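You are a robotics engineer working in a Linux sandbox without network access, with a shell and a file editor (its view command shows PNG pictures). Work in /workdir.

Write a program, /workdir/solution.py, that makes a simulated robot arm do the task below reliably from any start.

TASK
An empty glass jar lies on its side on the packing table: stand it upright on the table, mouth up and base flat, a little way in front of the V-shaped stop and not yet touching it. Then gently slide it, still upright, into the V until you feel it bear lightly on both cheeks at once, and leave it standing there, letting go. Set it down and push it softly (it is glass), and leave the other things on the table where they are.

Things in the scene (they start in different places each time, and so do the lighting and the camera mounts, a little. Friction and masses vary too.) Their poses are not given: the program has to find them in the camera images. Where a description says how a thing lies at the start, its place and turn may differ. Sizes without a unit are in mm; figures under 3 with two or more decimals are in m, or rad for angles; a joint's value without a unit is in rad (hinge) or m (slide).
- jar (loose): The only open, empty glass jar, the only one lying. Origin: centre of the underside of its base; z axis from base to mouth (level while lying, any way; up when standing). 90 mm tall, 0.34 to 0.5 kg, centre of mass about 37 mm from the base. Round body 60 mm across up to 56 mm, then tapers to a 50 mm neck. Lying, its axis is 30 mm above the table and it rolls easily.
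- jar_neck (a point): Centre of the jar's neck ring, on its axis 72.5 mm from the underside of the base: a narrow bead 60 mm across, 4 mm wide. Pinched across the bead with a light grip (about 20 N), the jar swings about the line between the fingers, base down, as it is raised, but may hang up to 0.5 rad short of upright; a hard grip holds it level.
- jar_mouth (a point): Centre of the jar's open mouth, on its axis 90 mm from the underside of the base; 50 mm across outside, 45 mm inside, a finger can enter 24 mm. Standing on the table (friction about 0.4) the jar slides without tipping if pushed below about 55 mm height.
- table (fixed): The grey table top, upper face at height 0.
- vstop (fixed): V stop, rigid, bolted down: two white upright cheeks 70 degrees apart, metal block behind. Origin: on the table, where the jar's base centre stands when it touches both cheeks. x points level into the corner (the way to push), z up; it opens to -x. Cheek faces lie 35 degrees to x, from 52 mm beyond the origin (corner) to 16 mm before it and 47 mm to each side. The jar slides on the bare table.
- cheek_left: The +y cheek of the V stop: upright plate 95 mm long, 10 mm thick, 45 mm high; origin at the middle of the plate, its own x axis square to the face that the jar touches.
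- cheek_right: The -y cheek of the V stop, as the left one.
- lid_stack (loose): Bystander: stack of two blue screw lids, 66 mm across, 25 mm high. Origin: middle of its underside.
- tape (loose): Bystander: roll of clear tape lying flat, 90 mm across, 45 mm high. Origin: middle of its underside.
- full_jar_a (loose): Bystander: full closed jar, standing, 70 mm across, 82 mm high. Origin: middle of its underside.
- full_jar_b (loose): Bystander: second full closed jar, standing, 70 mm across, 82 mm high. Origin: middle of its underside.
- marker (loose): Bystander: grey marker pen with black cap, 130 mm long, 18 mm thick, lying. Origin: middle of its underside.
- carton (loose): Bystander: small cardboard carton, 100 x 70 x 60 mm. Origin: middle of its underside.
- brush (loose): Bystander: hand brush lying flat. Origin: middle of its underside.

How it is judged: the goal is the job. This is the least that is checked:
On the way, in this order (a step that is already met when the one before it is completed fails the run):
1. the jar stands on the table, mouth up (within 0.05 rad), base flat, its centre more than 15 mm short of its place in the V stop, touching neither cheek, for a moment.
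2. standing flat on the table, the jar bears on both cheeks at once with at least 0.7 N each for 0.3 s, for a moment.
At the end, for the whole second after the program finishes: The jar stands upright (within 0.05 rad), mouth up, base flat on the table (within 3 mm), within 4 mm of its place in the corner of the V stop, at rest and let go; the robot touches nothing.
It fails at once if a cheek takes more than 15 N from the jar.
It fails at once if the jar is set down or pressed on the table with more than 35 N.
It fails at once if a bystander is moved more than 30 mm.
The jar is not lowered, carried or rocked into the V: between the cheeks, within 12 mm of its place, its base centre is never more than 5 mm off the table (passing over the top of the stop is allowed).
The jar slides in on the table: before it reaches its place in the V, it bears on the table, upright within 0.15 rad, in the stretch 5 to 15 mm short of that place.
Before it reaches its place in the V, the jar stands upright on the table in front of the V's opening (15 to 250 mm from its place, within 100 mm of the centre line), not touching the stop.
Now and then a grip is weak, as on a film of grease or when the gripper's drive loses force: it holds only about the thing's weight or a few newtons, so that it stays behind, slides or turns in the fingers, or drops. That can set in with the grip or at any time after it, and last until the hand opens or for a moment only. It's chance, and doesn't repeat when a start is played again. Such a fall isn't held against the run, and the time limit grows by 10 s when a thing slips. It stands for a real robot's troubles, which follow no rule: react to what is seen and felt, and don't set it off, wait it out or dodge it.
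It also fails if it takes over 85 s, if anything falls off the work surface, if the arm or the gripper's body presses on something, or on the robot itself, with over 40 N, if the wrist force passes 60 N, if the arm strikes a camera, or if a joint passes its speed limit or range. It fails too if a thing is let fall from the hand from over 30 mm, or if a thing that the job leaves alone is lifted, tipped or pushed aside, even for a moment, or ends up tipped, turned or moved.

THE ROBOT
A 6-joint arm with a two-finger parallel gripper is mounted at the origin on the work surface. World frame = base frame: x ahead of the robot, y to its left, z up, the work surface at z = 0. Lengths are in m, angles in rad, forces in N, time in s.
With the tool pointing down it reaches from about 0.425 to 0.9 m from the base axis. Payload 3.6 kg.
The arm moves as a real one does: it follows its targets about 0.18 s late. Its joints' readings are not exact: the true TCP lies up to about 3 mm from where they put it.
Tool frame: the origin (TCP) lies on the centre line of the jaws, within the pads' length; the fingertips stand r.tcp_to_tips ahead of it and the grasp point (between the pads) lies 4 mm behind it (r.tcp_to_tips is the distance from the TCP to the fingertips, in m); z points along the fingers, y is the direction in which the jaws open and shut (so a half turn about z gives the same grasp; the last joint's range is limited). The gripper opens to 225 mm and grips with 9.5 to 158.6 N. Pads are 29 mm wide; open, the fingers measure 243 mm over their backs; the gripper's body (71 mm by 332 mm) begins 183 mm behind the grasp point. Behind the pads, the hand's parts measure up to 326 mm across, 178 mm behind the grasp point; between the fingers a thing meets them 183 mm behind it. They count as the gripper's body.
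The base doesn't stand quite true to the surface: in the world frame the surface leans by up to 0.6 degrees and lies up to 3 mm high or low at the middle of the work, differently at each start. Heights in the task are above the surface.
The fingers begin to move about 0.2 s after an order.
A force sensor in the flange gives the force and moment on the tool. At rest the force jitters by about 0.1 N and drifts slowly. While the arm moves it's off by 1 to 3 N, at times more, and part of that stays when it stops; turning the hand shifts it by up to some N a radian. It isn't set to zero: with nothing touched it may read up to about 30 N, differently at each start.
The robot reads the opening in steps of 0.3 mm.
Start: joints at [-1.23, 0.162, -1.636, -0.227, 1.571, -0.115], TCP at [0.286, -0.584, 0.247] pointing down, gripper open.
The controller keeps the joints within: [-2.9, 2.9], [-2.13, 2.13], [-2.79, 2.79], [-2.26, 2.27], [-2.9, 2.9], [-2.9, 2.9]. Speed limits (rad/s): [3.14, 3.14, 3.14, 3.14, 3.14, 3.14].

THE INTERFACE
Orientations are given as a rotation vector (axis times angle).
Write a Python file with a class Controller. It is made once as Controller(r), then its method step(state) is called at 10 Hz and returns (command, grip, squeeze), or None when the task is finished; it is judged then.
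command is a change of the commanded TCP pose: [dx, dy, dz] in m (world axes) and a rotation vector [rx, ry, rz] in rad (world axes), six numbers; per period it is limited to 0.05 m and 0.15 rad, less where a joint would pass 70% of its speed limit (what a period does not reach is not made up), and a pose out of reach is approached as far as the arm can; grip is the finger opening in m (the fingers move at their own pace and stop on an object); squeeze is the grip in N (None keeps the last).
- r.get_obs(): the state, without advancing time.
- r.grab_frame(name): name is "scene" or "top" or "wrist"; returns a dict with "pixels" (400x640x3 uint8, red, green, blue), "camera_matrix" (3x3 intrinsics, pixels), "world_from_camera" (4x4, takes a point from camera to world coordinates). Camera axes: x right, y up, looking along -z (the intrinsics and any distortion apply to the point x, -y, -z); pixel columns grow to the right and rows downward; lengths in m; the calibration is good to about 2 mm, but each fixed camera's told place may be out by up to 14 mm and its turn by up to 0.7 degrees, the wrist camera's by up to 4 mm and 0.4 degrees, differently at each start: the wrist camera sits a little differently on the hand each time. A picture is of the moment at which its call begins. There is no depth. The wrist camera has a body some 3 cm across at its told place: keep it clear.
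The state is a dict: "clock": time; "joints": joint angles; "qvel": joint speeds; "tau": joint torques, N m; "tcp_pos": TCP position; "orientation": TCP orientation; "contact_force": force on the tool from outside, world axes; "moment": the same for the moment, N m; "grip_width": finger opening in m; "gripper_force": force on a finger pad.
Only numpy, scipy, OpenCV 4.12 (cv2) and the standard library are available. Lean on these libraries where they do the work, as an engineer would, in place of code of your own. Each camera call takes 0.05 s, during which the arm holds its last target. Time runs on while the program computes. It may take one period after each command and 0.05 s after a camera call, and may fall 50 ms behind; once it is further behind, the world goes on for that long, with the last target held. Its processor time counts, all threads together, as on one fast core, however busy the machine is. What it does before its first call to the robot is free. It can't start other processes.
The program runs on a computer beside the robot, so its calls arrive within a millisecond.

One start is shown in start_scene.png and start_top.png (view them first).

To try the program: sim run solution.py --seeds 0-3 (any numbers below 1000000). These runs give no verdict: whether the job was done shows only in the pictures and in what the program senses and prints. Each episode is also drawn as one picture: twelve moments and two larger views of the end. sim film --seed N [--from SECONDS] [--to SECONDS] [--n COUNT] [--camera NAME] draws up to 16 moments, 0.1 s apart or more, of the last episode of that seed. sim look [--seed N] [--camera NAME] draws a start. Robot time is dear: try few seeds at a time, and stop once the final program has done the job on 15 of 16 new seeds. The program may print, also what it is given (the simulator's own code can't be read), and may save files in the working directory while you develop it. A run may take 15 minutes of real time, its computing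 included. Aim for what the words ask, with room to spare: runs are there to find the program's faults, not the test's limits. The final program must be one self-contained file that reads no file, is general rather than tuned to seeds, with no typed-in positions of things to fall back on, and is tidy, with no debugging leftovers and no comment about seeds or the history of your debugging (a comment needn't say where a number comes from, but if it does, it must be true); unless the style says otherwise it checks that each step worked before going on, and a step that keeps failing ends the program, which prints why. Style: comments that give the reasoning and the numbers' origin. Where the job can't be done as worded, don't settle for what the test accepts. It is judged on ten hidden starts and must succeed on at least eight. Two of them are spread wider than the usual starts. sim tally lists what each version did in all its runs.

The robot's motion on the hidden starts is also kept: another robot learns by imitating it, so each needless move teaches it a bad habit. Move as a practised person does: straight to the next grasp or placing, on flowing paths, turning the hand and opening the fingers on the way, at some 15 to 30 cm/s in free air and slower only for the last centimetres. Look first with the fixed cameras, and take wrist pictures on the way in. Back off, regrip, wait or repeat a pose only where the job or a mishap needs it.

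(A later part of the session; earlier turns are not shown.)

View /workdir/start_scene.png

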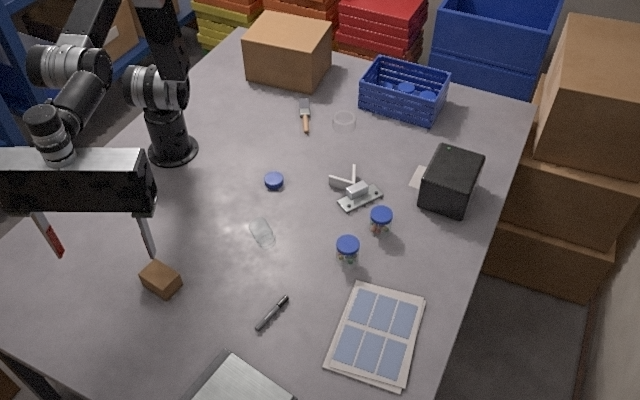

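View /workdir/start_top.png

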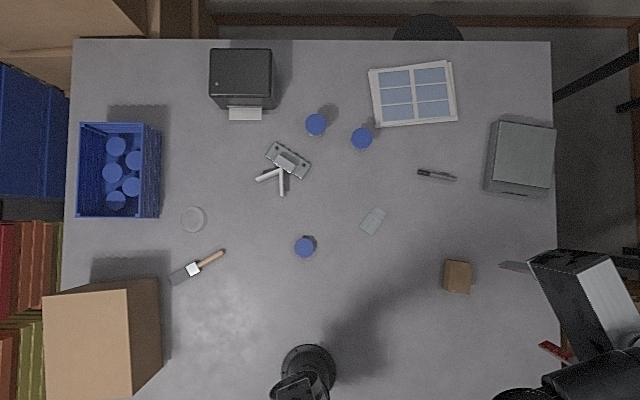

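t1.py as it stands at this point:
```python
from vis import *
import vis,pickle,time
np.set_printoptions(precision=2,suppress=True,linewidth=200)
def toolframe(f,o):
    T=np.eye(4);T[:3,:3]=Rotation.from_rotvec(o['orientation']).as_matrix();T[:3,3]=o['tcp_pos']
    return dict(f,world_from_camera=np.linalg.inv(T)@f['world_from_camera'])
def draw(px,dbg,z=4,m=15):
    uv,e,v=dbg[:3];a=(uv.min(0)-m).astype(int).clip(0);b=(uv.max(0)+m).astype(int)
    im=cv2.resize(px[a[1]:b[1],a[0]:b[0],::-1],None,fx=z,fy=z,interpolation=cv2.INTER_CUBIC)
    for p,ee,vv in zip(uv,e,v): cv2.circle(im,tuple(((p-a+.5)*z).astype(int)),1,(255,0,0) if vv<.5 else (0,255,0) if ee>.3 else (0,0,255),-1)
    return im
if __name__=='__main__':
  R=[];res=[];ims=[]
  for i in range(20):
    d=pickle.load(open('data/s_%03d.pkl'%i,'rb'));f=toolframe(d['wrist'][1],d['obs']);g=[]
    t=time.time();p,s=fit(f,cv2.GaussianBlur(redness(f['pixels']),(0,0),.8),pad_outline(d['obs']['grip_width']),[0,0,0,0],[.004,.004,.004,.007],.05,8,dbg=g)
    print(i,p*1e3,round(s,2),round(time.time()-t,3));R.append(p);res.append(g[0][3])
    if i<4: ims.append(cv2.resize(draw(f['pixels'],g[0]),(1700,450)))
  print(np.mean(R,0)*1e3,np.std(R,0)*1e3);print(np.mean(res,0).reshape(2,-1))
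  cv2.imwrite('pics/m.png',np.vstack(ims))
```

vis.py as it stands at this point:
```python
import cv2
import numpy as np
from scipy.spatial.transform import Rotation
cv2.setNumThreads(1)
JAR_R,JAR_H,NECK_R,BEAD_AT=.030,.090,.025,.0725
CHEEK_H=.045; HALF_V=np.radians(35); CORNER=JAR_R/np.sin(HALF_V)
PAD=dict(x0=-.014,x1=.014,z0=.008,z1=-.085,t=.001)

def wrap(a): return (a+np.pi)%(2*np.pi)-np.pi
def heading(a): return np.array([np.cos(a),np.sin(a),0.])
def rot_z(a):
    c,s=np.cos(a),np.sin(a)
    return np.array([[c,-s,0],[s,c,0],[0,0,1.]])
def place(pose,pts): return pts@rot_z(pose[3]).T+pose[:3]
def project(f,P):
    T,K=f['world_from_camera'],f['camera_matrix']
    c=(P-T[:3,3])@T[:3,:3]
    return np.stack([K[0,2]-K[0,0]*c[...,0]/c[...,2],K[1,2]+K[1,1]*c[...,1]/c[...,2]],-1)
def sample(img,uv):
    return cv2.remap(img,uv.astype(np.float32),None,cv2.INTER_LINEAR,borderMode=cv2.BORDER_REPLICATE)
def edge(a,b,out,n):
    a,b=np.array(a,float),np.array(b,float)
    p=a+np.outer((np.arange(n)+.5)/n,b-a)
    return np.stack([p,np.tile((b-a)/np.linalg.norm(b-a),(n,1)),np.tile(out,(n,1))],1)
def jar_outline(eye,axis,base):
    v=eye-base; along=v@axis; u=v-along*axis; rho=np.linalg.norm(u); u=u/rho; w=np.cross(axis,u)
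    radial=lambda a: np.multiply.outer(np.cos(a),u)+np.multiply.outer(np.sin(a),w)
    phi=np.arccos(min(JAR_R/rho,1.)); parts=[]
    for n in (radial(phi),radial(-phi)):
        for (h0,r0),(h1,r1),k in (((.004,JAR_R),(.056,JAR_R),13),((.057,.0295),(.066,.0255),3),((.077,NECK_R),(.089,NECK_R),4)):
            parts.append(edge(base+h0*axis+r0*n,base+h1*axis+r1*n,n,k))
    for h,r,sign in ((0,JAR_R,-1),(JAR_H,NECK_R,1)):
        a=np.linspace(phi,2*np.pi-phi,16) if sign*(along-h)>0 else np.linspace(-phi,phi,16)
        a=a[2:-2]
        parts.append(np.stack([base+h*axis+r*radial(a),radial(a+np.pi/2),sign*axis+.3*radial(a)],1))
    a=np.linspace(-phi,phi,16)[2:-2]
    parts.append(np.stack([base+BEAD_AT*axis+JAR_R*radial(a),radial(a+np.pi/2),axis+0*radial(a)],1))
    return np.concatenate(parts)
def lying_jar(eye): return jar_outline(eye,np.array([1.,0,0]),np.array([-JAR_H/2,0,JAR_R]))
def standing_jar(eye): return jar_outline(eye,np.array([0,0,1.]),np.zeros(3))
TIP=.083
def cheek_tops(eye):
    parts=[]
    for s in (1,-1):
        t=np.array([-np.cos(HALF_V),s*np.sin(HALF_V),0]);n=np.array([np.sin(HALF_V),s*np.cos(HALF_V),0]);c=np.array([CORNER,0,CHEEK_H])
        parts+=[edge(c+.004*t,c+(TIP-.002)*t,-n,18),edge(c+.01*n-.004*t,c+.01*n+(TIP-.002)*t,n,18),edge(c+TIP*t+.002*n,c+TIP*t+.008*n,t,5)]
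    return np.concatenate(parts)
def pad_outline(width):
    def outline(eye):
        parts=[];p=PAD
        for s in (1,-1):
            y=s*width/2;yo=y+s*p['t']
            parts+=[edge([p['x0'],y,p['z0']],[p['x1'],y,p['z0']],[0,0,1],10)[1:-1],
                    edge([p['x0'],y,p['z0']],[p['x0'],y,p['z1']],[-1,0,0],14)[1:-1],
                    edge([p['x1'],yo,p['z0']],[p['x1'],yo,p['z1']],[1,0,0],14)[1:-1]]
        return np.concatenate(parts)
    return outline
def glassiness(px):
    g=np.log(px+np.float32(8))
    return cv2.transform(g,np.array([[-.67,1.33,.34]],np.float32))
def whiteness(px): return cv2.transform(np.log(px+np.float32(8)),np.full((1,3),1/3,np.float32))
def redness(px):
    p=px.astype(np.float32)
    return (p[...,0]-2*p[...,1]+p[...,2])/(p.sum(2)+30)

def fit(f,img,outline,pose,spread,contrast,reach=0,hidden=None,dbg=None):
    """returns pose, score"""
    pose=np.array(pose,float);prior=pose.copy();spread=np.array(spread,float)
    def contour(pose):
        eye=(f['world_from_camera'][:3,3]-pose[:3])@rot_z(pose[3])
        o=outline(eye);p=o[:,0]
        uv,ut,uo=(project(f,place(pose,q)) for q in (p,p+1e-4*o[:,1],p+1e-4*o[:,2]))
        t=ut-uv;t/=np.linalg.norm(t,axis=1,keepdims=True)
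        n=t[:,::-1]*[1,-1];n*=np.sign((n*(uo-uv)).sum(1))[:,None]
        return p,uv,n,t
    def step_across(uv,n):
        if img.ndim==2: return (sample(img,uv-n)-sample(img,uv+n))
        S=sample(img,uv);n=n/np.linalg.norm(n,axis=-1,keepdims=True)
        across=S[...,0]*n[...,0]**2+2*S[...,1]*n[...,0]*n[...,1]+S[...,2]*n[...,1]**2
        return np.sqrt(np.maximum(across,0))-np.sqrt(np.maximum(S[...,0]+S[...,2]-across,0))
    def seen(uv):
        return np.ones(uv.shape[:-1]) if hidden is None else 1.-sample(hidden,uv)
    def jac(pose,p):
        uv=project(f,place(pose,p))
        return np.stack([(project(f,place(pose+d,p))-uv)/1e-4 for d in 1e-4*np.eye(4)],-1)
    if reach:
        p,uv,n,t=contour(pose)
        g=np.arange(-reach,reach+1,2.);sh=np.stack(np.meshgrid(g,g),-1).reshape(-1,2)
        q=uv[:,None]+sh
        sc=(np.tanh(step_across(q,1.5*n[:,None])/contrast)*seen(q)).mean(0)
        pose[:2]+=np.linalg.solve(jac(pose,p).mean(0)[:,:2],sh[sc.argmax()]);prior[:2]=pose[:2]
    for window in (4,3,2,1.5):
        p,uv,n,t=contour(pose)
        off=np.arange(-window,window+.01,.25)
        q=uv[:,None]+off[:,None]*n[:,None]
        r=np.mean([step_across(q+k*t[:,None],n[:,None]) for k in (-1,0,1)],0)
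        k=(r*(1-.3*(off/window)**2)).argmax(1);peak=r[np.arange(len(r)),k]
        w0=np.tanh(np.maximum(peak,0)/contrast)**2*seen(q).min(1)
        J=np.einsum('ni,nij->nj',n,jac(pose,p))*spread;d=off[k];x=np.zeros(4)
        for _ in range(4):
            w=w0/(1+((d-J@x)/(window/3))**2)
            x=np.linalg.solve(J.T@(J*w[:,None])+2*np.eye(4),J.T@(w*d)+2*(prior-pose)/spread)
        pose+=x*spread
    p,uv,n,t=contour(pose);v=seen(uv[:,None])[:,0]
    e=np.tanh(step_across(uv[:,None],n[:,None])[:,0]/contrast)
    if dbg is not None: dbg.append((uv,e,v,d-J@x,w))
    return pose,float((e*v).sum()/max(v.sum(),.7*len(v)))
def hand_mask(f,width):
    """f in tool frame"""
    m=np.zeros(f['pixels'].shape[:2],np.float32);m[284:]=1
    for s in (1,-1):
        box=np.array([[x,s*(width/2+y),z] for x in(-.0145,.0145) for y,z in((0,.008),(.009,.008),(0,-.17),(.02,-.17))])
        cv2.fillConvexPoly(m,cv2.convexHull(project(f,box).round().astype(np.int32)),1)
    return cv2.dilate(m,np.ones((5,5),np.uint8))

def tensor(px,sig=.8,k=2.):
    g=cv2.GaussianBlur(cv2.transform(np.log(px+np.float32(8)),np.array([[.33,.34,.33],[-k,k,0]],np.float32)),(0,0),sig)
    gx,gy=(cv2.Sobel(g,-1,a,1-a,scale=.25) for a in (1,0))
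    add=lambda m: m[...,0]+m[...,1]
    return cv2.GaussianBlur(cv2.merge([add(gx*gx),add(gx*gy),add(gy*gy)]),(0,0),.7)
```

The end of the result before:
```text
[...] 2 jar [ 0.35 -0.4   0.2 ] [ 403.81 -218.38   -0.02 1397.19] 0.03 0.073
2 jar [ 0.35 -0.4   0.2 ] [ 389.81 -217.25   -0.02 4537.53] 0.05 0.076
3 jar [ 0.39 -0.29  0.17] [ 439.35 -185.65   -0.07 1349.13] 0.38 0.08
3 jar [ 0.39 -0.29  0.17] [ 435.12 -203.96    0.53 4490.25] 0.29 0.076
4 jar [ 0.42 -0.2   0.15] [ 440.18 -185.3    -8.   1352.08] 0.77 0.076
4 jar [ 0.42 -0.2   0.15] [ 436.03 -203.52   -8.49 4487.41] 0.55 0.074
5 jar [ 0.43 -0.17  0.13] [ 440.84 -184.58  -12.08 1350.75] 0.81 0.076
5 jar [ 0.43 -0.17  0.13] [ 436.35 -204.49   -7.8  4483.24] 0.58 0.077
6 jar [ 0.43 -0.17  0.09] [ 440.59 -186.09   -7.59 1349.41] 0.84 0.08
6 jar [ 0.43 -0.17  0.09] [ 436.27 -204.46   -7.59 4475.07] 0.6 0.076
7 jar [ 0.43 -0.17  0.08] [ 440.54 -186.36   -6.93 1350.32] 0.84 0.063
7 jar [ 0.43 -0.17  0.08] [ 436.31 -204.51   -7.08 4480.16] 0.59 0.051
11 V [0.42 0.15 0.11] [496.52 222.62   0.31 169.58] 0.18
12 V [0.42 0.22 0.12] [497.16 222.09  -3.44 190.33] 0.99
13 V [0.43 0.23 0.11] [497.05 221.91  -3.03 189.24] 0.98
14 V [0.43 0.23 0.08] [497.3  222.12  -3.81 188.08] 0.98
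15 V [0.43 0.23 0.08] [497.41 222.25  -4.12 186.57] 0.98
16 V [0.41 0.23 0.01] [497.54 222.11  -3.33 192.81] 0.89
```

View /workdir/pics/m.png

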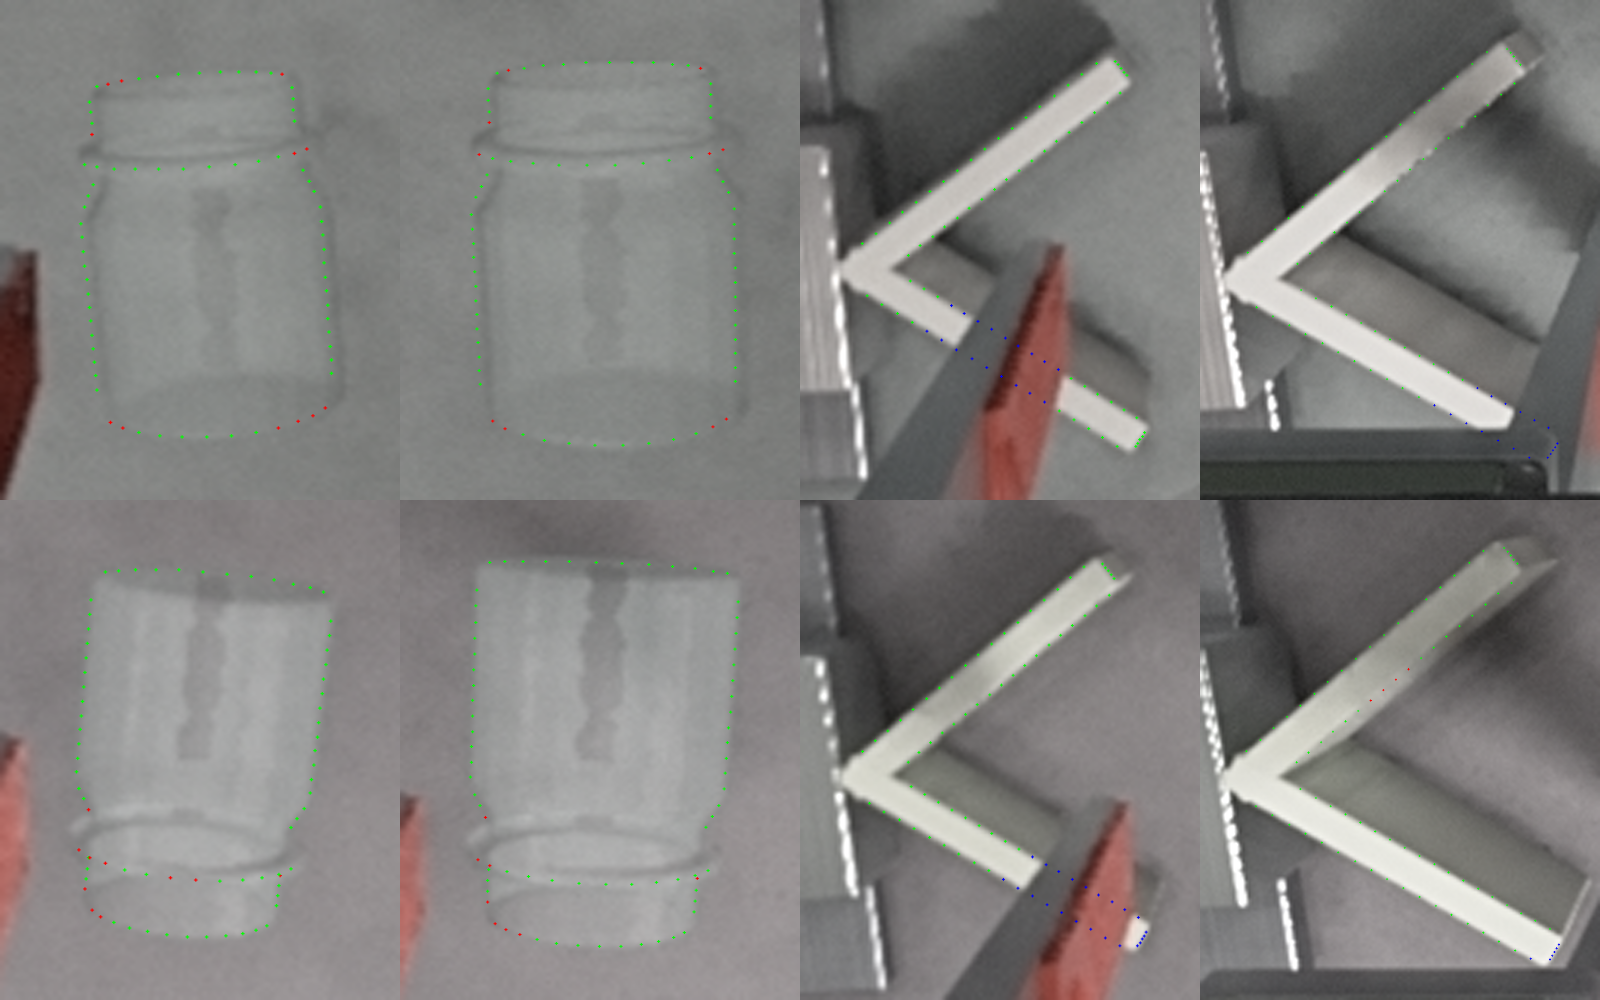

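```bash
cd /workdir; cat > t3.py <<'E'
from t1 import *
CELL=.005
GX,GY=np.arange(.25,.95,CELL),np.arange(-.55,.55,CELL)
GRID=np.stack(np.meshgrid(GX,GY,indexing='ij'),-1)
def plan_view(f,z):
    uv=project(f,np.dstack([GRID,np.full(GRID.shape[:2],z)]))
    im=sample(cv2.GaussianBlur(f['pixels'],(0,0),.7),uv)
    bg=cv2.GaussianBlur(cv2.medianBlur(im,27).astype(np.float32),(0,0),1.5)
    return np.log(im+np.float32(8))-np.log(bg+8)
def stencils(inside,yaws,n=14):
    g=((np.arange((2*n+1)*4)+.5)/4-n-.5)*CELL;X,Y=np.meshgrid(g,g,indexing='ij');out=[]
    for yaw in yaws:
        c,s=np.cos(yaw),np.sin(yaw)
        t=cv2.resize(inside(c*X+s*Y,c*Y-s*X).astype('f4'),(2*n+1,)*2,interpolation=cv2.INTER_AREA)
        m=cv2.dilate((t>.3).astype('u1'),cv2.getStructuringElement(cv2.MORPH_ELLIPSE,(7,7))).astype('f4')
        k=(t-(t*m).sum()/m.sum())*m
        out.append((yaw,k/np.linalg.norm(k),m/m.sum(),np.sqrt(m.sum())))
    return out
def cheeks(x,y):
    x=x+.02-CORNER;y=np.abs(y)
    t=-x*np.cos(HALF_V)+y*np.sin(HALF_V);n=x*np.sin(HALF_V)+y*np.cos(HALF_V)
    return (n>0)&(n<.01)&(t>-.005)&(t<.083)
BJ=stencils(lambda x,y:(abs(x)<.044)&(abs(y)<.028),np.arange(12)*np.pi/12);BV=stencils(cheeks,np.arange(30)*2*np.pi/30)
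def match(F,B,floor,count):
    resp=np.array([cv2.filter2D(F,-1,k) for _,k,_,_ in B]);best=resp.max(0);out=[]
    pad=np.pad(F,14)
    for _ in range(count):
        i,j=np.unravel_index(best.argmax(),best.shape);yaw,k,m,n=B[resp[:,i,j].argmax()]
        p=pad[i:i+29,j:j+29];sd=np.sqrt((m*p*p).sum()-(m*p).sum()**2+floor**2)
        out.append((best[i,j]/n/sd,np.array([GX[i],GY[j],0,yaw])));cv2.circle(best,(j,i),9,-9,-1)
    return sorted(out,key=lambda c:-c[0])
TRUE=[-.65,1.35,-2.45,-1.68,1.75,-1.2,-1.1,2.1,-2.97,.65,-1.8,2.5,-.35,-1.6,.95,-1.4,-1.6,-3.1,1.95,-2.8]
ims=[]
for i in range(20):
    d=pickle.load(open('data/s_%03d.pkl'%i,'rb'));f=d['top'][0];t=time.time()
    D=plan_view(f,.03);F=D.mean(2)+2*(D[...,1]-D[...,0])
    solid=(np.abs(D).max(2)>.3)|(np.ptp(D,axis=2)>.15)
    F[cv2.dilate(solid.astype('u1'),np.ones((3,3)))>0]=0;F=F.clip(-.05,.2)
    c=match(F,BJ,.01,8);v=match(plan_view(f,.045).min(2).clip(-.05,.5),BV,.05,8);t1=time.time()-t
    T=tensor(f['pixels'],.6);Ts=tensor(d['scene'][0]['pixels'],.6)
    a=[fit(f,T,lying_jar,c[0][1]+[0,0,0,fl],[.005,.005,1e-4,.15],.025,2) for fl in(0,np.pi)]
    b=[fit(d['scene'][0],Ts,lying_jar,p,[.005,.005,1e-4,.03],.025,14) for p,_ in a]
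    k=int(np.cos(a[1][0][3]-TRUE[i])>0)
    o=fit(f,T,lying_jar,c[1][1],[.005,.005,1e-4,.15],.025,2)[1]
    vv=v[0][1].copy();vv[:3]-=.02*heading(vv[3]);vf=fit(f,whiteness(f['pixels']),cheek_tops,vv,[.005,.005,1e-4,.15],.15,2)
    print(i,c[0][1],np.array([c[0][0],c[1][0],o]),'top',np.array([a[k][1],a[1-k][1]]),'scene',np.array([b[k][1],b[1-k][1]]),round(wrap(a[k][0][3]-TRUE[i]),2),'V',vf[0],np.array([v[0][0],v[1][0],vf[1]]),round(t1,2),round(time.time()-t,2))
    ims.append(np.hstack([(F*800+60).clip(0,255),solid*255]).astype('u1'))
cv2.imwrite('pics/m.png',np.vstack([np.hstack(ims[i:i+4]) for i in range(0,20,4)]))
E
python3 t3.py
```

View /workdir/pics/m.png

```text
0 [ 0.47 -0.26  0.    2.62] [0.82 0.66 0.09] top [0.5  0.43] scene [0.5  0.41] 0.02 V [ 0.57  0.28  0.   -0.08] [0.7  0.57 1.  ] 0.17 0.38
1 [ 0.43 -0.17  0.    1.31] [0.87 0.62 0.5 ] top [0.71 0.53] scene [0.51 0.4 ] 0.01 V [0.49 0.24 0.   0.19] [0.85 0.57 1.  ] 0.17 0.37
2 [ 0.54 -0.29  0.    0.79] [0.9  0.63 0.09] top [0.72 0.53] scene [0.7  0.52] 0.02 V [ 0.67  0.18  0.   -0.07] [0.77 0.52 1.  ] 0.17 0.32
3 [ 0.52 -0.24  0.    1.31] [0.79 0.68 0.47] top [0.59 0.52] scene [0.55 0.54] -0.12 V [ 0.62  0.11  0.   -0.06] [0.74 0.57 1.  ] 0.18 0.35
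4 [0.95 0.07 0.   0.26] [0.86 0.79 0.54] top [0.19 0.22] scene [0.37 0.35] -1.47 V [ 0.66  0.05  0.   -0.1 ] [0.69 0.54 0.99] 0.16 0.37
5 [ 0.52 -0.13  0.    1.83] [0.77 0.75 0.24] top [0.57 0.52] scene [0.47 0.45] -0.06 V [ 0.6   0.13 -0.    5.42] [0.79 0.54 1.  ] 0.19 0.38
6 [ 0.51 -0.19  0.    2.09] [0.87 0.62 0.14] top [0.64 0.5 ] scene [0.58 0.68] 0.01 V [0.51 0.22 0.   0.23] [0.75 0.52 0.98] 0.18 0.36
7 [ 0.58 -0.14  0.    2.09] [0.81 0.64 0.07] top [0.53 0.48] scene [0.6  0.55] -0.03 V [ 0.61  0.21 -0.    0.56] [0.79 0.54 1.  ] 0.18 0.36
8 [0.26 0.47 0.   0.26] [0.82 0.81 0.4 ] top [0.03 0.07] scene [0.31 0.33] -0.09 V [0.59 0.16 0.   6.  ] [0.79 0.5  0.99] 0.17 0.34
9 [ 0.67 -0.12  0.    0.79] [0.86 0.71 0.25] top [0.57 0.45] scene [0.45 0.45] 0.08 V [ 0.68  0.17 -0.    0.58] [0.79 0.54 1.  ] 0.16 0.32
10 [ 0.53 -0.29  0.    1.31] [0.8  0.73 0.28] top [0.5  0.41] scene [0.38 0.32] 0.05 V [0.57 0.19 0.   0.02] [0.83 0.5  1.  ] 0.16 0.31
11 [ 0.55 -0.16  0.    2.36] [0.82 0.7  0.13] top [0.68 0.44] scene [0.56 0.35] -0.05 V [0.66 0.11 0.   6.05] [0.85 0.54 0.99] 0.16 0.32
12 [ 0.57 -0.08  0.    2.88] [0.8  0.55 0.38] top [0.52 0.38] scene [0.55 0.57] 0.06 V [0.62 0.21 0.   6.07] [0.78 0.51 0.99] 0.16 0.31
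13 [ 0.59 -0.22  0.    1.57] [0.77 0.73 0.05] top [0.57 0.48] scene [0.53 0.51] -0.0 V [ 0.62  0.26 -0.    5.63] [0.65 0.5  0.99] 0.16 0.31
14 [ 0.61 -0.13  0.    1.05] [0.82 0.64 0.28] top [0.55 0.48] scene [0.61 0.42] 0.02 V [0.63 0.19 0.   0.21] [0.77 0.57 1.  ] 0.16 0.31
15 [0.26 0.48 0.   2.88] [0.81 0.75 0.36] top [0.17 0.18] scene [0.29 0.35] 1.4 V [0.59 0.24 0.   0.26] [0.78 0.58 1.  ] 0.16 0.32
16 [ 0.44 -0.15  0.    1.57] [0.86 0.76 0.24] top [0.72 0.54] scene [0.6 0.7] 0.05 V [0.52 0.22 0.   0.68] [0.79 0.51 0.94] 0.15 0.3
17 [ 0.46 -0.31  0.    0.26] [0.83 0.6  0.46] top [0.67 0.44] scene [0.62 0.39] 0.11 V [ 0.54  0.21 -0.    0.19] [0.71 0.54 1.  ] 0.17 0.35
18 [ 0.54 -0.14  0.    2.09] [0.87 0.53 0.08] top [0.74 0.53] scene [0.78 0.63] 0.05 V [0.61 0.17 0.   6.09] [0.85 0.54 0.97] 0.17 0.34
19 [ 0.55 -0.16  0.    0.26] [0.79 0.74 0.24] top [0.55 0.42] scene [0.64 0.46] 0.02 V [0.64 0.15 0.   5.84] [0.83 0.52 1.  ] 0.16 0.31
```

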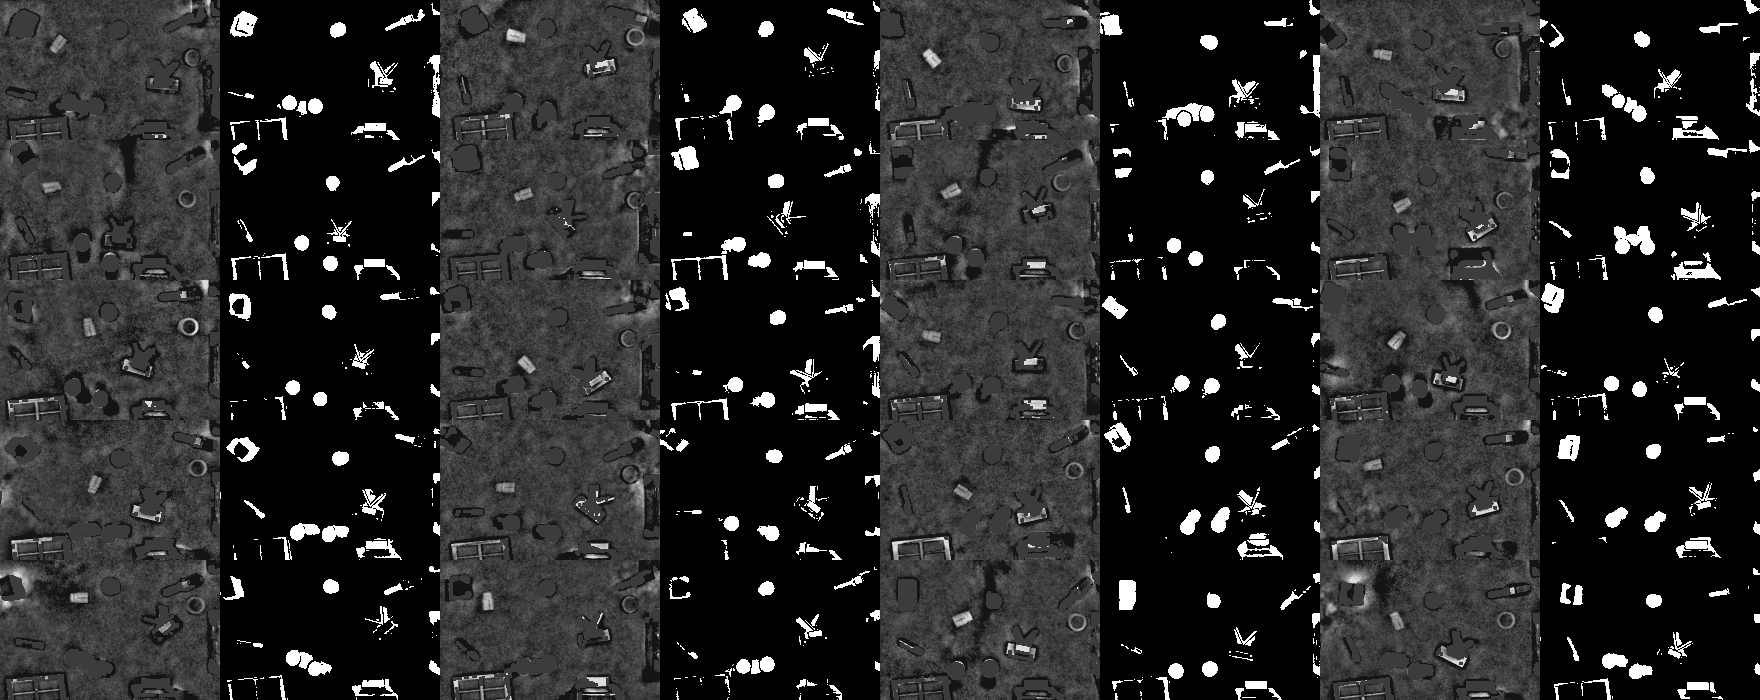

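```bash
cd /workdir; cat > head.py <<'E'
import cv2
import numpy as np
from scipy.spatial.transform import Rotation

cv2.setNumThreads(1)  # processor time counts for all threads together

# Sizes in m, from the task description.
JAR_R, JAR_H, NECK_R, BEAD_AT = 0.030, 0.090, 0.025, 0.0725
CHEEK_H, CHEEK_T, HALF_V = 0.045, 0.010, np.radians(35)
CORNER = JAR_R / np.sin(HALF_V)               # V origin to the inner corner
CHEEK_L = (CORNER + 0.016) / np.cos(HALF_V)   # inner corner to a cheek's free end
PAD_HALF, FINGER_T = 0.0145, 0.009
UP = np.array([0.0, 0.0, 1.0])


# ---------------------------------------------------------------- geometry
# A pose is (x, y, z, yaw): everything here stands or lies on a level table.

def wrap(angle):
    return (angle + np.pi) % (2 * np.pi) - np.pi


def heading(yaw):
    return np.array([np.cos(yaw), np.sin(yaw), 0.0])


def rot_z(yaw):
    c, s = np.cos(yaw), np.sin(yaw)
    return np.array([[c, -s, 0], [s, c, 0], [0, 0, 1.0]])


def place(pose, points):
    return np.asarray(points) @ rot_z(pose[3]).T + pose[:3]


def matrix(rotation, position):
    m = np.eye(4)
    m[:3, :3], m[:3, 3] = rotation, position
    return m


def project(frame, points):
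    """Pixel coordinates of points; the camera looks along its -z, y up."""
    t, k = frame["world_from_camera"], frame["camera_matrix"]
    c = (points - t[:3, 3]) @ t[:3, :3]
    return np.stack([k[0, 2] - k[0, 0] * c[..., 0] / c[..., 2],
                     k[1, 2] + k[1, 1] * c[..., 1] / c[..., 2]], -1)


def sample(image, uv):
    return cv2.remap(image, uv.astype(np.float32), None, cv2.INTER_LINEAR,
                     borderMode=cv2.BORDER_REPLICATE)


# ---------------------------------------------------------------- outlines
# An outline function takes the camera's place in the thing's own frame and gives
# rows of (point, direction along the edge, direction out of the thing).

def straight_edge(a, b, outward, count):
    a, b = np.asarray(a, float), np.asarray(b, float)
    points = a + np.outer((np.arange(count) + 0.5) / count, b - a)
    return np.stack([points, np.tile((b - a) / np.linalg.norm(b - a), (count, 1)),
                     np.tile(outward, (count, 1))], 1)


def jar_outline(eye, base, axis):
    """Flanks, rims and bead of the jar; neck and bead tell mouth from base."""
    along = (eye - base) @ axis
    towards = eye - base - along * axis
    graze = np.arccos(min(JAR_R / np.linalg.norm(towards), 1.0))
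    towards /= np.linalg.norm(towards)

    def radial(a):
        return (np.multiply.outer(np.cos(a), towards)
                + np.multiply.outer(np.sin(a), np.cross(axis, towards)))

    def arc(height, radius, angles, sign):
        return np.stack([base + height * axis + radius * radial(angles),
                         radial(angles + np.pi / 2), sign * axis + 0.3 * radial(angles)], 1)

    near = np.linspace(-graze, graze, 16)[2:-2]
    far = np.linspace(graze, 2 * np.pi - graze, 16)[2:-2]
    parts = [arc(0, JAR_R, far if along < 0 else near, -1),
             arc(JAR_H, NECK_R, far if along > JAR_H else near, 1),
             arc(BEAD_AT, JAR_R, near, 1)]
    for n in (radial(graze), radial(-graze)):
        for h0, r0, h1, r1, count in ((0.004, JAR_R, 0.056, JAR_R, 13),    # body
                                      (0.056, JAR_R, 0.067, NECK_R, 3),    # shoulder
                                      (0.077, NECK_R, 0.089, NECK_R, 4)):  # neck
            parts.append(straight_edge(base + h0 * axis + r0 * n,
                                       base + h1 * axis + r1 * n, n, count))
    return np.concatenate(parts)


def lying_jar(eye):
    """Origin on the table under the jar's middle, x towards the mouth."""
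    return jar_outline(eye, np.array([-JAR_H / 2, 0, JAR_R]), heading(0))


def standing_jar(eye):
    return jar_outline(eye, np.zeros(3), UP)


def cheek_tops(_eye):
    parts, corner = [], np.array([CORNER, 0, CHEEK_H])
    for side in (1, -1):
        t = np.array([-np.cos(HALF_V), side * np.sin(HALF_V), 0])
        n = np.array([np.sin(HALF_V), side * np.cos(HALF_V), 0])
        end, back = corner + CHEEK_L * t, CHEEK_T * n
        parts += [straight_edge(corner + 0.004 * t, end - 0.002 * t, -n, 18),
                  straight_edge(corner + back, end + back - 0.002 * t, n, 18),
                  straight_edge(end + 0.2 * back, end + 0.8 * back, t, 5)]
    return np.concatenate(parts)


def pad_outline(width, tips):
    """The red pads in the tool frame. The red, as it shows on average over many
    starts, is 28 mm wide and ends 3 mm short of the fingertips."""
    parts, x, z0, z1 = [], 0.014, tips - 0.003, -0.085
    for y in (width / 2, -width / 2):
        parts += [straight_edge([-x, y, z0], [x, y, z0], UP, 10)[1:-1],
                  straight_edge([-x, y, z0], [-x, y, z1], [-1, 0, 0], 14)[1:-1],
                  straight_edge([x, y, z0], [x, y, z1], [1, 0, 0], 14)[1:-1]]
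    return lambda _eye: np.concatenate(parts)


# ---------------------------------------------------------------- edge measures
# Each gives a function (pixels, unit normals) -> edge strength in -1..1. Logs make
# it blind to the lighting's level; tanh keeps one hard edge from outvoting the rest.

def brighter_inside(image, contrast):
    image = cv2.GaussianBlur(image, (0, 0), 0.7)
    return lambda uv, n: np.tanh((sample(image, uv - n) - sample(image, uv + n)) / contrast)


def white_edges(pixels):
    return brighter_inside(np.log(cv2.cvtColor(pixels, cv2.COLOR_RGB2GRAY) + np.float32(8)), 0.4)


def red_edges(pixels):
    r, g, b = cv2.split(pixels.astype(np.float32))
    return brighter_inside((r - 2 * g + b) / (r + g + b + 30), 0.2)  # zero on brown card


def glass_edges(pixels):
    """Glass shows as a step of a few percent or as a dark rim, in brightness or in
    green tint, so only the gradient's direction is used (a structure tensor)."""
    mix = np.float32([[0.33, 0.34, 0.33], [-2, 2, 0]])
    image = cv2.GaussianBlur(cv2.transform(np.log(pixels + np.float32(8)), mix), (0, 0), 0.7)
    gx, gy = (cv2.Sobel(image, -1, dx, 1 - dx, scale=0.25) for dx in (1, 0))
    tensor = cv2.merge([m[..., 0] + m[..., 1] for m in (gx * gx, gx * gy, gy * gy)])
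    tensor = cv2.GaussianBlur(tensor, (0, 0), 0.7)

    def strength(uv, n):
        xx, xy, yy = cv2.split(sample(tensor, uv))
        across = xx * n[..., 0] ** 2 + 2 * xy * n[..., 0] * n[..., 1] + yy * n[..., 1] ** 2
        excess = np.sqrt(np.abs(across)) - np.sqrt(np.abs(xx + yy - across))
        return np.tanh(excess / 0.025)
    return strength


def crop(frame, point, radius):
    """The part of a frame around a point (saves computing time); None if out of view."""
    uv = project(frame, point)
    size = np.array(frame["pixels"].shape[1::-1])
    if (uv < 0).any() or (uv >= size).any():
        return None
    lo = np.maximum(uv - radius, 0).astype(int)
    window = np.s_[lo[1]:int(uv[1] + radius), lo[0]:int(uv[0] + radius)]
    k = frame["camera_matrix"].copy()
    k[:2, 2] -= lo
    return dict(frame, camera_matrix=k,
                **{key: frame[key][window] for key in ("pixels", "hidden") if key in frame})


def fit_outline(frame, edges, outline, pose, spread, reach=0):
    """Lay an outline on the picture's edges; gives the pose and a score up to 1.

    First the best shift within `reach` pixels is found, then each point seeks its
    edge in a narrowing window, and a robust least-squares step moves the pose.
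    `spread` is how far each part of the pose may plausibly be out.
    """
    pose, spread = np.array(pose, float), np.array(spread, float)

    def contour():
        rows = outline((frame["world_from_camera"][:3, 3] - pose[:3]) @ rot_z(pose[3]))
        points = rows[:, 0]
        uv, ahead, outside = (project(frame, place(pose, points + 1e-4 * d))
                              for d in (0, rows[:, 1], rows[:, 2]))
        t = (ahead - uv) / np.linalg.norm(ahead - uv, axis=1, keepdims=True)
        n = t[:, ::-1] * [1, -1]
        n *= np.sign((n * (outside - uv)).sum(1))[:, None]
        jacobian = np.stack([(project(frame, place(pose + d, points)) - uv) / 1e-4
                             for d in 1e-4 * np.eye(4)], -1)
        return uv[:, None], n[:, None], t[:, None], jacobian

    def seen(uv):
        return 1 - sample(frame["hidden"], uv) if "hidden" in frame else np.ones(uv.shape[:2])

    if reach:
        uv, n, _, jacobian = contour()
        steps = np.arange(-reach, reach + 1, 2.0)
        shifts = np.stack(np.meshgrid(steps, steps), -1).reshape(-1, 2)
        votes = (edges(uv + shifts, n) * seen(uv + shifts)).mean(0)
        pose[:2] += np.linalg.solve(jacobian.mean(0)[:, :2], shifts[votes.argmax()])
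    prior = pose.copy()
    for window in (4, 3, 2, 1.5):
        uv, n, t, jacobian = contour()
        offsets = np.arange(-window, window + 0.01, 0.25)
        probes = uv + offsets[:, None] * n
        strength = np.mean([edges(probes + k * t, n) for k in (-1, 0, 1)], 0)
        gap = offsets[(np.arctanh(0.999 * strength) * (1 - 0.3 * (offsets / window) ** 2)).argmax(1)]
        trust = strength.max(1).clip(0, 0.7) ** 2 * seen(probes).min(1)
        a = np.einsum("ni,nij->nj", n[:, 0], jacobian) * spread
        x = np.zeros(4)
        for _ in range(4):
            w = trust / (1 + (3 * (gap - a @ x) / window) ** 2)
            x = np.linalg.solve(a.T @ (a * w[:, None]) + np.eye(4),
                                a.T @ (w * gap) + (prior - pose) / spread)
        pose += x * spread
    uv, n, _, _ = contour()
    visible = seen(uv)
    # An outline that is more than 30 % hidden cannot earn the full score.
    return pose, float((edges(uv, n) * visible).sum() / max(visible.sum(), 0.7 * len(uv)))


# ---------------------------------------------------------------- search in plan view

CELL = 0.005
GRID = np.stack(np.meshgrid(np.arange(0.15, 0.95, CELL), np.arange(-0.6, 0.6, CELL),
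                            indexing="ij"), -1)
# The arm reaches 0.425 to 0.9 m; a thing's middle may lie some 5 cm beyond that.
IN_REACH = np.abs(np.linalg.norm(GRID, axis=2) - 0.66) < 0.29
STENCIL = 14  # cells from a stencil's middle to its side


def plan_view(frame, height):
    """The picture laid on a level plane, as log contrast against the table around."""
    uv = project(frame, np.dstack([GRID, np.full(GRID.shape[:2], height)]))
    view = sample(cv2.GaussianBlur(frame["pixels"], (0, 0), 0.7), uv)
    # A median over 135 mm takes out the things and keeps the broad shadows.
    table = cv2.GaussianBlur(cv2.medianBlur(view, 27).astype(np.float32), (0, 0), 1.5)
    return np.log(view + np.float32(8)) - np.log(table + 8)


def opaque(view):
    """Cells that differ from the table by more than glass does."""
    return (np.abs(view).max(2) > 0.3) | (np.ptp(view, axis=2) > 0.15)


def stencils(inside, yaws):
    """Zero-mean templates of a shape with a 15 mm surround, one for each yaw."""
    size = 2 * STENCIL + 1
    fine = ((np.arange(4 * size) + 0.5) / 4 - size / 2) * CELL
    x, y = np.meshgrid(fine, fine, indexing="ij")
    bank = []
    for yaw in yaws:
        c, s = np.cos(yaw), np.sin(yaw)
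        shape = cv2.resize(np.float32(inside(c * x + s * y, c * y - s * x)), (size, size),
                           interpolation=cv2.INTER_AREA)
        area = cv2.dilate(np.uint8(shape > 0.3),
                          cv2.getStructuringElement(cv2.MORPH_ELLIPSE, (7, 7))) > 0
        kernel = (shape - shape[area].mean()) * area
        bank.append((yaw, kernel / np.linalg.norm(kernel), area))
    return bank


def inside_cheeks(x, y):
    t = (CORNER - x) * np.cos(HALF_V) + np.abs(y) * np.sin(HALF_V)
    n = (x - CORNER) * np.sin(HALF_V) + np.abs(y) * np.cos(HALF_V)
    return (n > 0) & (n < CHEEK_T) & (t < CHEEK_L)


V_STENCILS = stencils(inside_cheeks, np.radians(np.arange(0, 360, 10)))
JAR_STENCILS = stencils(lambda x, y: (np.abs(x) < JAR_H / 2) & (np.abs(y) < JAR_R - 0.002),
                        np.radians(np.arange(0, 180, 15)))


def best_matches(image, bank, allowed, noise, count):
    """The `count` best (correlation, pose) among the ten strongest responses."""
    responses = np.array([cv2.filter2D(image, -1, kernel) for _, kernel, _ in bank])
    best, padded, found = responses.max(0) * allowed, np.pad(image, STENCIL), []
    for _ in range(10):
        i, j = np.unravel_index(best.argmax(), best.shape)
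        yaw, _, area = bank[responses[:, i, j].argmax()]
        patch = padded[i:i + len(area), j:j + len(area)][area]
        found.append((best[i, j] / np.sqrt(patch.size * (patch.var() + noise ** 2)),
                      np.r_[GRID[i, j], 0, yaw]))
        cv2.circle(best, (int(j), int(i)), 9, 0, -1)
    return sorted(found, key=lambda match: -match[0])[:count]


FLAT = (0.005, 0.005, 1e-5, 0.15)  # spread of a pose whose height is taken as known
FREE = (0.01, 0.01, 0.01, 0.15)    # and of one whose height comes from its apparent size


def find_stop(frame):
    """(pose, score) of the V stop: two thin bars, bright in all three colours."""
    white = plan_view(frame, CHEEK_H).min(2).clip(-0.05, 0.5)
    edges = white_edges(frame["pixels"])
    return max((fit_outline(frame, edges, cheek_tops, pose, FLAT, 2)
                for _, pose in best_matches(white, V_STENCILS, IN_REACH, 0.05, 3)),
               key=lambda fit: fit[1])


def fit_either_way(frame, edges, pose, spread, reach):
    """Fits of the lying jar with its mouth one way and the other, the better first."""
    return sorted((fit_outline(frame, edges, lying_jar, pose + [0, 0, 0, turn], spread, reach)
                   for turn in (0, np.pi)), key=lambda fit: -fit[1])


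def glass_patches(view, allowed, count):
    """Jar-sized patches a little brighter and greener than the table."""
    solid = cv2.dilate(np.uint8(opaque(view)), np.ones((3, 3)))
    tint = (view.mean(2) + 2 * (view[..., 1] - view[..., 0])).clip(-0.05, 0.2) * (1 - solid)
    mostly_clear = cv2.blur(np.float32(solid), (13, 13)) < 0.15
    return best_matches(tint, JAR_STENCILS, allowed & mostly_clear, 0.01, count)


def find_lying_jar(frame, view, allowed):
    """Candidates for the lying jar as (pose, score), the likeliest first."""
    edges, found = glass_edges(frame["pixels"]), []
    for correlation, guess in glass_patches(view, allowed, 3):
        pose, score = fit_either_way(frame, edges, guess, FLAT, 2)[0]
        found.append((pose, (score + correlation) / 2))
    return sorted(found, key=lambda fit: -fit[1])
E
cat > t4.py <<'E'
from head import *
import pickle,time,glob
np.set_printoptions(precision=2,suppress=True,linewidth=200)
TRUE=[-.65,1.35,-2.45,-1.68,1.75,-1.2,-1.1,2.1,-2.97,.65,-1.8,2.5,-.35,-1.6,.95,-1.4,-1.6,-3.1,1.95,-2.8]
P=[]
for i in range(20):
    d=pickle.load(open('data/s_%03d.pkl'%i,'rb'));f=d['top'][0];t=time.time()
    v=find_stop(f);view=plan_view(f,.03)
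    c=find_lying_jar(f,view,IN_REACH&(np.linalg.norm(GRID-place(v[0],[.06,0,0])[:2],axis=2)>.1))
    t=time.time()-t
    o=d['obs'];w=d['wrist'][1];T=matrix(Rotation.from_rotvec(o['orientation']).as_matrix(),o['tcp_pos']);w=dict(w,world_from_camera=np.linalg.inv(T)@w['world_from_camera'])
    p,s=fit_outline(w,red_edges(w['pixels']),pad_outline(o['grip_width'],.008),np.zeros(4),[.004,.004,.004,.007],8);P.append(p)
    print(i,v[0],round(v[1],2),c[0][0],np.array([x[1] for x in c]),round(wrap(c[0][0][3]-TRUE[i]),2),round(t,2),p*1e3,round(s,2))
print(np.mean(P,0)*1e3,np.std(P,0)*1e3)
E
python3 t4.py
```

```text
0 [ 0.57  0.28  0.   -0.08] 0.8 [ 0.47 -0.26 -0.    5.64] [0.65 0.3  0.26] 0.01 0.67 [-1.46  1.02 -1.5  -3.81] 0.47
1 [0.49 0.24 0.   0.18] 0.85 [ 0.43 -0.17 -0.    1.36] [0.79 0.56 0.42] 0.01 0.64 [-1.14 -2.09 -0.41 -0.59] 0.29
2 [ 0.67  0.19  0.   -0.07] 0.88 [ 0.54 -0.29 -0.    3.86] [0.81 0.45 0.39] 0.02 0.59 [-1.98  1.42 -0.14  2.5 ] 0.39
3 [ 0.62  0.11  0.   -0.06] 0.86 [ 0.52 -0.24 -0.    4.49] [0.68 0.47 0.46] -0.12 0.63 [ 0.74  0.18 -2.02 -1.83] 0.45
4 [ 0.66  0.05 -0.    6.18] 0.84 [ 0.48 -0.3   0.    5.05] [0.67 0.63 0.56] -2.99 0.49 [ 1.85  1.16  2.23 -0.85] 0.36
5 [0.6  0.13 0.   5.42] 0.82 [ 0.52 -0.13 -0.    5.06] [0.67 0.43 0.38] -0.03 0.48 [3.63 1.53 0.69 1.95] 0.45
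6 [ 0.51  0.22 -0.    0.22] 0.73 [ 0.5  -0.2  -0.    5.19] [0.75 0.48 0.41] 0.01 0.55 [ 0.52  2.2  -2.24  0.47] 0.4
7 [ 0.61  0.21 -0.    0.55] 0.91 [ 0.57 -0.13 -0.    2.07] [0.67 0.61 0.47] -0.03 0.49 [ 0.12 -0.13 -1.54 -1.98] 0.46
8 [ 0.59  0.16 -0.    5.99] 0.85 [ 0.48 -0.11 -0.    3.31] [0.7  0.54 0.41] -0.0 0.54 [-0.24  0.05 -1.2   3.06] 0.34
9 [ 0.68  0.17 -0.    0.57] 0.85 [ 0.67 -0.12 -0.    0.73] [0.73 0.47 0.37] 0.08 0.56 [ 1.06  2.62 -0.82  0.66] 0.26
10 [0.57 0.19 0.   0.01] 0.78 [ 0.53 -0.29 -0.    4.52] [0.66 0.55 0.43] 0.04 0.51 [-1.8  -2.46  1.01  0.51] 0.36
11 [0.66 0.11 0.   6.05] 0.8 [ 0.55 -0.17 -0.    2.46] [0.75 0.5  0.48] -0.04 0.56 [-1.99  3.17  0.5   2.  ] 0.43
12 [0.62 0.21 0.   6.07] 0.84 [ 0.57 -0.08 -0.    5.9 ] [0.66 0.45 0.35] -0.04 0.49 [ 1.75 -0.14 -2.64  0.95] 0.38
13 [ 0.62  0.26 -0.    5.62] 0.75 [ 0.59 -0.23 -0.    4.69] [0.68 0.46 0.38] 0.01 0.52 [ 1.02  3.11 -1.9   2.08] 0.31
14 [ 0.63  0.19 -0.    0.22] 0.87 [ 0.61 -0.13 -0.    0.97] [0.68 0.45 0.37] 0.02 0.57 [-0.79  1.09 -0.44 -0.11] 0.33
15 [0.59 0.24 0.   0.27] 0.84 [ 0.48 -0.28 -0.    4.97] [0.65 0.43 0.4 ] 0.09 0.54 [ 0.51 -3.27 -1.82  1.32] 0.29
16 [0.52 0.22 0.   0.67] 0.74 [ 0.44 -0.15 -0.    4.7 ] [0.8  0.47 0.43] 0.01 0.53 [-1.57  0.24 -0.84  0.1 ] 0.26
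17 [0.54 0.21 0.   0.19] 0.78 [ 0.46 -0.31 -0.    3.2 ] [0.73 0.51 0.38] 0.02 0.52 [ 2.97  0.32 -2.83  3.74] 0.38
18 [0.6  0.17 0.   6.09] 0.79 [ 0.54 -0.14 -0.    2.  ] [0.8  0.42 0.31] 0.05 0.55 [-1.46  1.35 -2.59  2.47] 0.41
19 [ 0.64  0.15 -0.    5.82] 0.85 [ 0.55 -0.17 -0.    3.49] [0.67 0.52 0.49] 0.01 0.59 [ 0.09 -1.44 -0.42  2.22] 0.38
[ 0.09  0.5  -0.95  0.74] [1.6  1.73 1.31 1.85]
```

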